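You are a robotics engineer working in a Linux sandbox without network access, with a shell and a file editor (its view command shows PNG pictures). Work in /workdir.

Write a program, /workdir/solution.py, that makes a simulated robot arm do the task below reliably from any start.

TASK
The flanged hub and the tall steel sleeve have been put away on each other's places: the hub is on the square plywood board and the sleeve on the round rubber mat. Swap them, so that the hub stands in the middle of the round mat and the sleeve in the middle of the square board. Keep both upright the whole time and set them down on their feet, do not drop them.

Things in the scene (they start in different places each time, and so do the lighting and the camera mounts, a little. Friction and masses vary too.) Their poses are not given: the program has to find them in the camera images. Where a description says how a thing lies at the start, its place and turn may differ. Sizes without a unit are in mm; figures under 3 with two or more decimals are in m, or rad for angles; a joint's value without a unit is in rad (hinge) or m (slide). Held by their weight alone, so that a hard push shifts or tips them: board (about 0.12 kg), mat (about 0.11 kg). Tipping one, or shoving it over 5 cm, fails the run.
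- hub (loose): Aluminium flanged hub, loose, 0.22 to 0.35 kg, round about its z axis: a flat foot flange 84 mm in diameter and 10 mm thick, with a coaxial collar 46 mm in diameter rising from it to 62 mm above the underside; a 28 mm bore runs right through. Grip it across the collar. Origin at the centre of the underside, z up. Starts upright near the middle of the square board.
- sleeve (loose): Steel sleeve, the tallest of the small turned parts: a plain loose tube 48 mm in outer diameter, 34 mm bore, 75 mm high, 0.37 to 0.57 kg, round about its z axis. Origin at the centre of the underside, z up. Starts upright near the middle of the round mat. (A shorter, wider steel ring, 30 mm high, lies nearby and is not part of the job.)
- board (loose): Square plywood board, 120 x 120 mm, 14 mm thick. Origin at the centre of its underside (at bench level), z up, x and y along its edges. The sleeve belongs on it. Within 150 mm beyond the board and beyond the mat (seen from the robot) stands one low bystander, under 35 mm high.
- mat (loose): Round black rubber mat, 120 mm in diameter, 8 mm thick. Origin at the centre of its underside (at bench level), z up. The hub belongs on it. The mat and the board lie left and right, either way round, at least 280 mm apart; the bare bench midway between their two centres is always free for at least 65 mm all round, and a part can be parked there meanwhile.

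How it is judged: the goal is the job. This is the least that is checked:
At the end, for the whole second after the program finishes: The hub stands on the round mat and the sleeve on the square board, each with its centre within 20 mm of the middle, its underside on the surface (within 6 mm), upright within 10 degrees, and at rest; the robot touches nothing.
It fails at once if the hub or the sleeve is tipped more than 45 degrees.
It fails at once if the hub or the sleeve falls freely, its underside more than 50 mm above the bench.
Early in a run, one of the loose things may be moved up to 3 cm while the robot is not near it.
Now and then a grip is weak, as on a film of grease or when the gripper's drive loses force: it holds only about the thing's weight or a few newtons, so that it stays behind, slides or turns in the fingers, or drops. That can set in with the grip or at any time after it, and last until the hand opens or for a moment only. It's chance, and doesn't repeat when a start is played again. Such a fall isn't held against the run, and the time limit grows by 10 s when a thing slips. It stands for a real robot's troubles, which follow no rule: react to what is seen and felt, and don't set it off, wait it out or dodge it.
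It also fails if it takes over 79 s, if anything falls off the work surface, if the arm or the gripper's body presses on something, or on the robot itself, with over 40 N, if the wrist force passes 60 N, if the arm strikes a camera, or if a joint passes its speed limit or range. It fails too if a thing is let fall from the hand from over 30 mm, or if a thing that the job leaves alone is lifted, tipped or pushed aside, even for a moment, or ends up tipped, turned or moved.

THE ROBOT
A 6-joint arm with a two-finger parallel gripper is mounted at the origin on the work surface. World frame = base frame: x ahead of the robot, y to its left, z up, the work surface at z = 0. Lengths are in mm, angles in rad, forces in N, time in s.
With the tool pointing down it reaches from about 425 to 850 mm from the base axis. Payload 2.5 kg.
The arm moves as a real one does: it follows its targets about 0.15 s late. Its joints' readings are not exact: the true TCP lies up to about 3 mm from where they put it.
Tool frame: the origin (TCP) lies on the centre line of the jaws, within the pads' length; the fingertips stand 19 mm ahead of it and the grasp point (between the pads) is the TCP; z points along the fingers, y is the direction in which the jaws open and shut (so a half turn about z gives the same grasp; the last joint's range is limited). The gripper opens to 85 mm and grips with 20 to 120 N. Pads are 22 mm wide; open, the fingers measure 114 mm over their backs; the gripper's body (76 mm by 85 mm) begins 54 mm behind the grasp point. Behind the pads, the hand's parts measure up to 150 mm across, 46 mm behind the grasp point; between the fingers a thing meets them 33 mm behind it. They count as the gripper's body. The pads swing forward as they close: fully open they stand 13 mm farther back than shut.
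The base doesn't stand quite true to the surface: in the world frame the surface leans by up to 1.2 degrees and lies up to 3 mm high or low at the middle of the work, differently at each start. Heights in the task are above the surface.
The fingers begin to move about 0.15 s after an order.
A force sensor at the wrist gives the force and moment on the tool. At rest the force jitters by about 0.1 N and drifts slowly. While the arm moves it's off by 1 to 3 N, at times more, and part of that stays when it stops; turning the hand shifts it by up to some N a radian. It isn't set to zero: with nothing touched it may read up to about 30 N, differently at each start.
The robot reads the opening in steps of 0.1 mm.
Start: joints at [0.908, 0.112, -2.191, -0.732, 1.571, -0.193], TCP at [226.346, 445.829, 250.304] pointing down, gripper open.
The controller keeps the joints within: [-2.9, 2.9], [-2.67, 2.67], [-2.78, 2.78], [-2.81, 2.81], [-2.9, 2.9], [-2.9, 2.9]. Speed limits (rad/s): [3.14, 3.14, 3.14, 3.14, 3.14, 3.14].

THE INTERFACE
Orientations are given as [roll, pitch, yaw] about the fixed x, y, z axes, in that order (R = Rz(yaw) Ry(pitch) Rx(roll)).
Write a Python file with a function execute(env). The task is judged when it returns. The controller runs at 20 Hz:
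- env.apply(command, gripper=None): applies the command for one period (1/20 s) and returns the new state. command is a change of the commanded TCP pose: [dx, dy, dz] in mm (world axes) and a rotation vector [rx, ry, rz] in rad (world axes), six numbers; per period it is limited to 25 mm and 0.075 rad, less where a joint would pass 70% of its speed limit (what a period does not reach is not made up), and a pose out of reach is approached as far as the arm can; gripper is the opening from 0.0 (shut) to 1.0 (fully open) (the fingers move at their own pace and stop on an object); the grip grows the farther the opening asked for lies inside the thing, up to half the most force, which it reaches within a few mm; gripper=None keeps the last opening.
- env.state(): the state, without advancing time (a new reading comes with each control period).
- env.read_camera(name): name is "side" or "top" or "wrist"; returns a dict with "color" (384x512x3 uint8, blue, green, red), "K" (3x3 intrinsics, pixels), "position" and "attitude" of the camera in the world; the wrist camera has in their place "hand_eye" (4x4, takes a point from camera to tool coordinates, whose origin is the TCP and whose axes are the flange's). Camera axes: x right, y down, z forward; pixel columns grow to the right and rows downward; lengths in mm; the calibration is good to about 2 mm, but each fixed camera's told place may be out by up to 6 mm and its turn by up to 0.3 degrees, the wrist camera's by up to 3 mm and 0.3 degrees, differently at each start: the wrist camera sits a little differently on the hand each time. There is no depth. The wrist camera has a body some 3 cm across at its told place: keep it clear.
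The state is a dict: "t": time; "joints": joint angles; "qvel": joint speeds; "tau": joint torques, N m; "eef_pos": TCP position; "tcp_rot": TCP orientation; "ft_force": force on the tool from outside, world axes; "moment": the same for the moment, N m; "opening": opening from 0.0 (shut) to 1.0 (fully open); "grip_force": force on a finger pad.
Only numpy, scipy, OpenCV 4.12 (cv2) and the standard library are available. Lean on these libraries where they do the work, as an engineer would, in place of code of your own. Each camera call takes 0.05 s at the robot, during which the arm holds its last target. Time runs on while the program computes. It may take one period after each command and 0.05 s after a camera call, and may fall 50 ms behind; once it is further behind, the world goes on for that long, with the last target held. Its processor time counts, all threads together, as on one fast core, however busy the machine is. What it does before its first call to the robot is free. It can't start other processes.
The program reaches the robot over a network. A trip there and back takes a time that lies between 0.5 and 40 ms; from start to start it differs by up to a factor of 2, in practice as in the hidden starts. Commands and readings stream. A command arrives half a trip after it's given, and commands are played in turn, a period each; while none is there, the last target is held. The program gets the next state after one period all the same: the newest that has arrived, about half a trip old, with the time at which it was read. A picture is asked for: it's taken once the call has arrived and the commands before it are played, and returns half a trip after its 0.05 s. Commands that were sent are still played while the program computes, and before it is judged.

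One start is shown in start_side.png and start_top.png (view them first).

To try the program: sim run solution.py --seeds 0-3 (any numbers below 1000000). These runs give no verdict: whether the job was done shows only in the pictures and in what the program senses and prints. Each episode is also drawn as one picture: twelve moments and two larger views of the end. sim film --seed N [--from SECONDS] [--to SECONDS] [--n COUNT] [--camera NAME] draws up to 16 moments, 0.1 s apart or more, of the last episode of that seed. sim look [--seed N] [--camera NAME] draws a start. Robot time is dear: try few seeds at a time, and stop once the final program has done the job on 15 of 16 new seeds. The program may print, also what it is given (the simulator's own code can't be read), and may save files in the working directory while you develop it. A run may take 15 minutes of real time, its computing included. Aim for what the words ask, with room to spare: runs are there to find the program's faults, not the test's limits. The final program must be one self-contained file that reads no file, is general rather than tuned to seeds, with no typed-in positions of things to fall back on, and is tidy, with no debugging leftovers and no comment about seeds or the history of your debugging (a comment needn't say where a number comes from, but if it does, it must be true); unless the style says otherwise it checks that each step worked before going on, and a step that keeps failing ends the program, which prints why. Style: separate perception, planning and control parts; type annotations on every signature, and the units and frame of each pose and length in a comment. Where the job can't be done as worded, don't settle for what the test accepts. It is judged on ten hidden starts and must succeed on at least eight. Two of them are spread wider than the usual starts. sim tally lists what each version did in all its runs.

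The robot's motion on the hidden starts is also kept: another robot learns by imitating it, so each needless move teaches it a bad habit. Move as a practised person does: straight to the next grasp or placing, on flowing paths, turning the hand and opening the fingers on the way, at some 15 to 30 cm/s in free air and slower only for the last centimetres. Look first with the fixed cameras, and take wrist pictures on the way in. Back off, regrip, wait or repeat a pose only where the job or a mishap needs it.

View /workdir/start_side.png

View /workdir/start_top.png

```bash
cd /workdir; ls -la; sim --help; sim run --help; sim look --help; sim film --help; nproc; python3 -V
```

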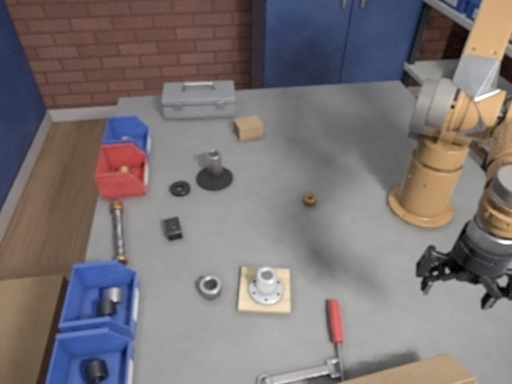

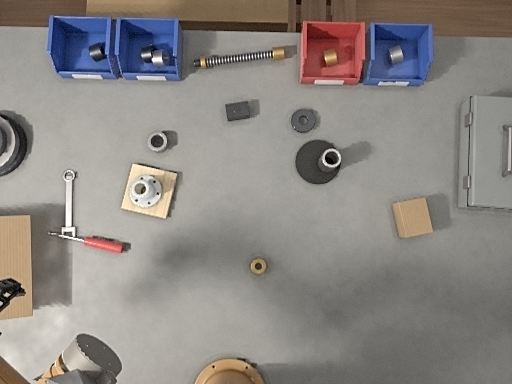

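```text
total 508
drwxr-xr-x  3 agent agent   4096 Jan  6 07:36 .
drwxr-xr-x 23 root  root    4096 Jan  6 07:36 ..
drwxr-xr-x  2 agent agent   4096 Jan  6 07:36 pics
-rw-r--r--  1 agent agent 249550 Jan  1  1970 start_side.png
-rw-r--r--  1 agent agent 256533 Jan  1  1970 start_top.png
usage: sim [-h] {run,look,film,tally} ...

positional arguments:
  {run,look,film,tally}

options:
  -h, --help            show this help message and exit
usage: sim run [-h] [--seeds SEEDS] [--film] program

positional arguments:
  program

options:
  -h, --help     show this help message and exit
  --seeds SEEDS
  --film
usage: sim look [-h] [--seed SEED] [--camera CAMERA]

options:
  -h, --help       show this help message and exit
  --seed SEED
  --camera CAMERA
usage: sim film [-h] [--seed SEED] [--from START] [--to STOP] [--n N]
                [--camera CAMERA]

options:
  -h, --help       show this help message and exit
  --seed SEED
  --from START
  --to STOP
  --n N
  --camera CAMERA
4
Python 3.13.15
```

```bash
cd /workdir; mkdir -p dev; cat > dev/grab.py <<'E'
import pickle, os, time, numpy as np
def execute(env):
    s=env.state(); 
    d={n:env.read_camera(n) for n in ("top","side","wrist")}
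    d['state']=s
    i=len([f for f in os.listdir('/workdir/dev') if f.startswith('g_')])
    pickle.dump(d,open(f'/workdir/dev/g_{i}_{os.getpid()}.pkl','wb'))
    np.set_printoptions(precision=3,suppress=True)
    print(s)
    for n in ("top","side","wrist"): print(n,{k:v for k,v in d[n].items() if k!='color'})
E
time sim run dev/grab.py --seeds 0-1; ls dev pics; sim tally
```

```bash
cd /workdir; time sim look --seed 2 --camera top; sim look --seed 3; ls pics
```

```text
seed 0: ran (1.49 s)
  peaks (forces smoothed over 0.04 s; joint_speed as a share of its limit): {'wrist_N': 0.03, 'joint_speed': 0.0}
  printed:
    {'t': 0.0, 'joints': array([ 0.909,  0.117, -2.191, -0.727,  1.571, -0.193]), 'qvel': array([ 0.001, -0.   , -0.001, -0.   , -0.001,  0.   ]), 'tau': array([ -0.075, -26.108,  22.134,  -5.804,  -0.014,   0.004]), 'eef_pos': array([225.526, 444.796, 246.805]), 'tcp_rot': array([-3.14 ,  0.009,  1.101]), 'ft_force': array([  3.127,   6.046, -10.129]), 'moment': array([ 0.144, -0.18 , -0.063]), 'grip_force': 0.0, 'opening': 1.000046838407494}
    top {'K': array([[453.437,   0.   , 254.383],
           [  0.   , 453.437, 195.799],
           [  0.   ,   0.   ,   1.   ]]), 'position': array([ 383.245,  -81.907, 1195.055]), 'attitude': array([-3.043,  0.012, -1.56 ])}
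    side {'K': array([[392.106,   0.   , 255.05 ],
           [  0.   , 392.106, 190.306],
           [  0.   ,   0.   ,   1.   ]]), 'position': array([629.576, 753.555, 847.955]), 'attitude': array([-2.338, -0.   ,  2.985])}
    wrist {'K': array([[272.986,   0.   , 258.849],
           [  0.   , 272.986, 188.581],
           [  0.   ,   0.   ,   1.   ]]), 'hand_eye': array([[   0.001,   -0.945,   -0.326,   84.645],
           [   1.   ,    0.   ,    0.   ,    3.11 ],
           [  -0.   ,   -0.326,    0.945, -123.201],
           [   0.   ,    0.   ,    0.   ,    1.   ]])}
seed 1: ran (1.48 s)
  peaks (forces smoothed over 0.04 s; joint_speed as a share of its limit): {'wrist_N': 0.02, 'joint_speed': 0.0}
  printed:
    {'t': 0.0, 'joints': array([ 0.909,  0.112, -2.191, -0.727,  1.571, -0.192]), 'qvel': array([-0.   ,  0.   , -0.001, -0.001,  0.001,  0.001]), 'tau': array([ -0.446, -30.008,  22.493,  -5.862,  -0.009,   0.008]), 'eef_pos': array([225.661, 445.069, 249.224]), 'tcp_rot': array([-3.141,  0.005,  1.101]), 'ft_force': array([ 0.91 , -5.738, -2.611]), 'moment': array([-0.056,  0.029, -0.075]), 'grip_force': 0.0, 'opening': 1.000046838407494}
    top {'K': array([[453.437,   0.   , 254.383],
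           [  0.   , 453.437, 195.799],
           [  0.   ,   0.   ,   1.   ]]), 'position': array([ 401.645,  -46.641, 1175.966]), 'attitude': array([-3.056, -0.026, -1.556])}
    side {'K': array([[392.106,   0.   , 255.05 ],
           [  0.   , 392.106, 190.306],
           [  0.   ,   0.   ,   1.   ]]), 'position': array([659.507, 761.288, 828.398]), 'attitude': array([-2.313, -0.015,  2.945])}
    wrist {'K': array([[272.986,   0.   , 258.849],
           [  0.   , 272.986, 188.581],
           [  0.   ,   0.   ,   1.   ]]), 'hand_eye': array([[   0.001,   -0.945,   -0.326,   84.645],
           [   1.   ,    0.   ,    0.   ,    3.109],
           [  -0.   ,   -0.326,    0.945, -123.199],
           [   0.   ,    0.   ,    0.   ,    1.   ]])}
2 run
dev:
g_0_862.pkl
g_1_861.pkl
grab.py

pics:
version 1, dev/grab.py: 2 runs, on seeds 0-1; peak wrist force 0 N, highest fall 0 mm, largest shift of a thing to be left alone 0 mm
The program as it stands hasn't run.

real	0m3.564s
user	0m0.030s
sys	0m0.007s
```

```text
picture: /workdir/pics/look_1.png
picture: /workdir/pics/look_2.png
look_1.png
look_2.png

real	0m1.841s
user	0m0.030s
sys	0m0.000s
```

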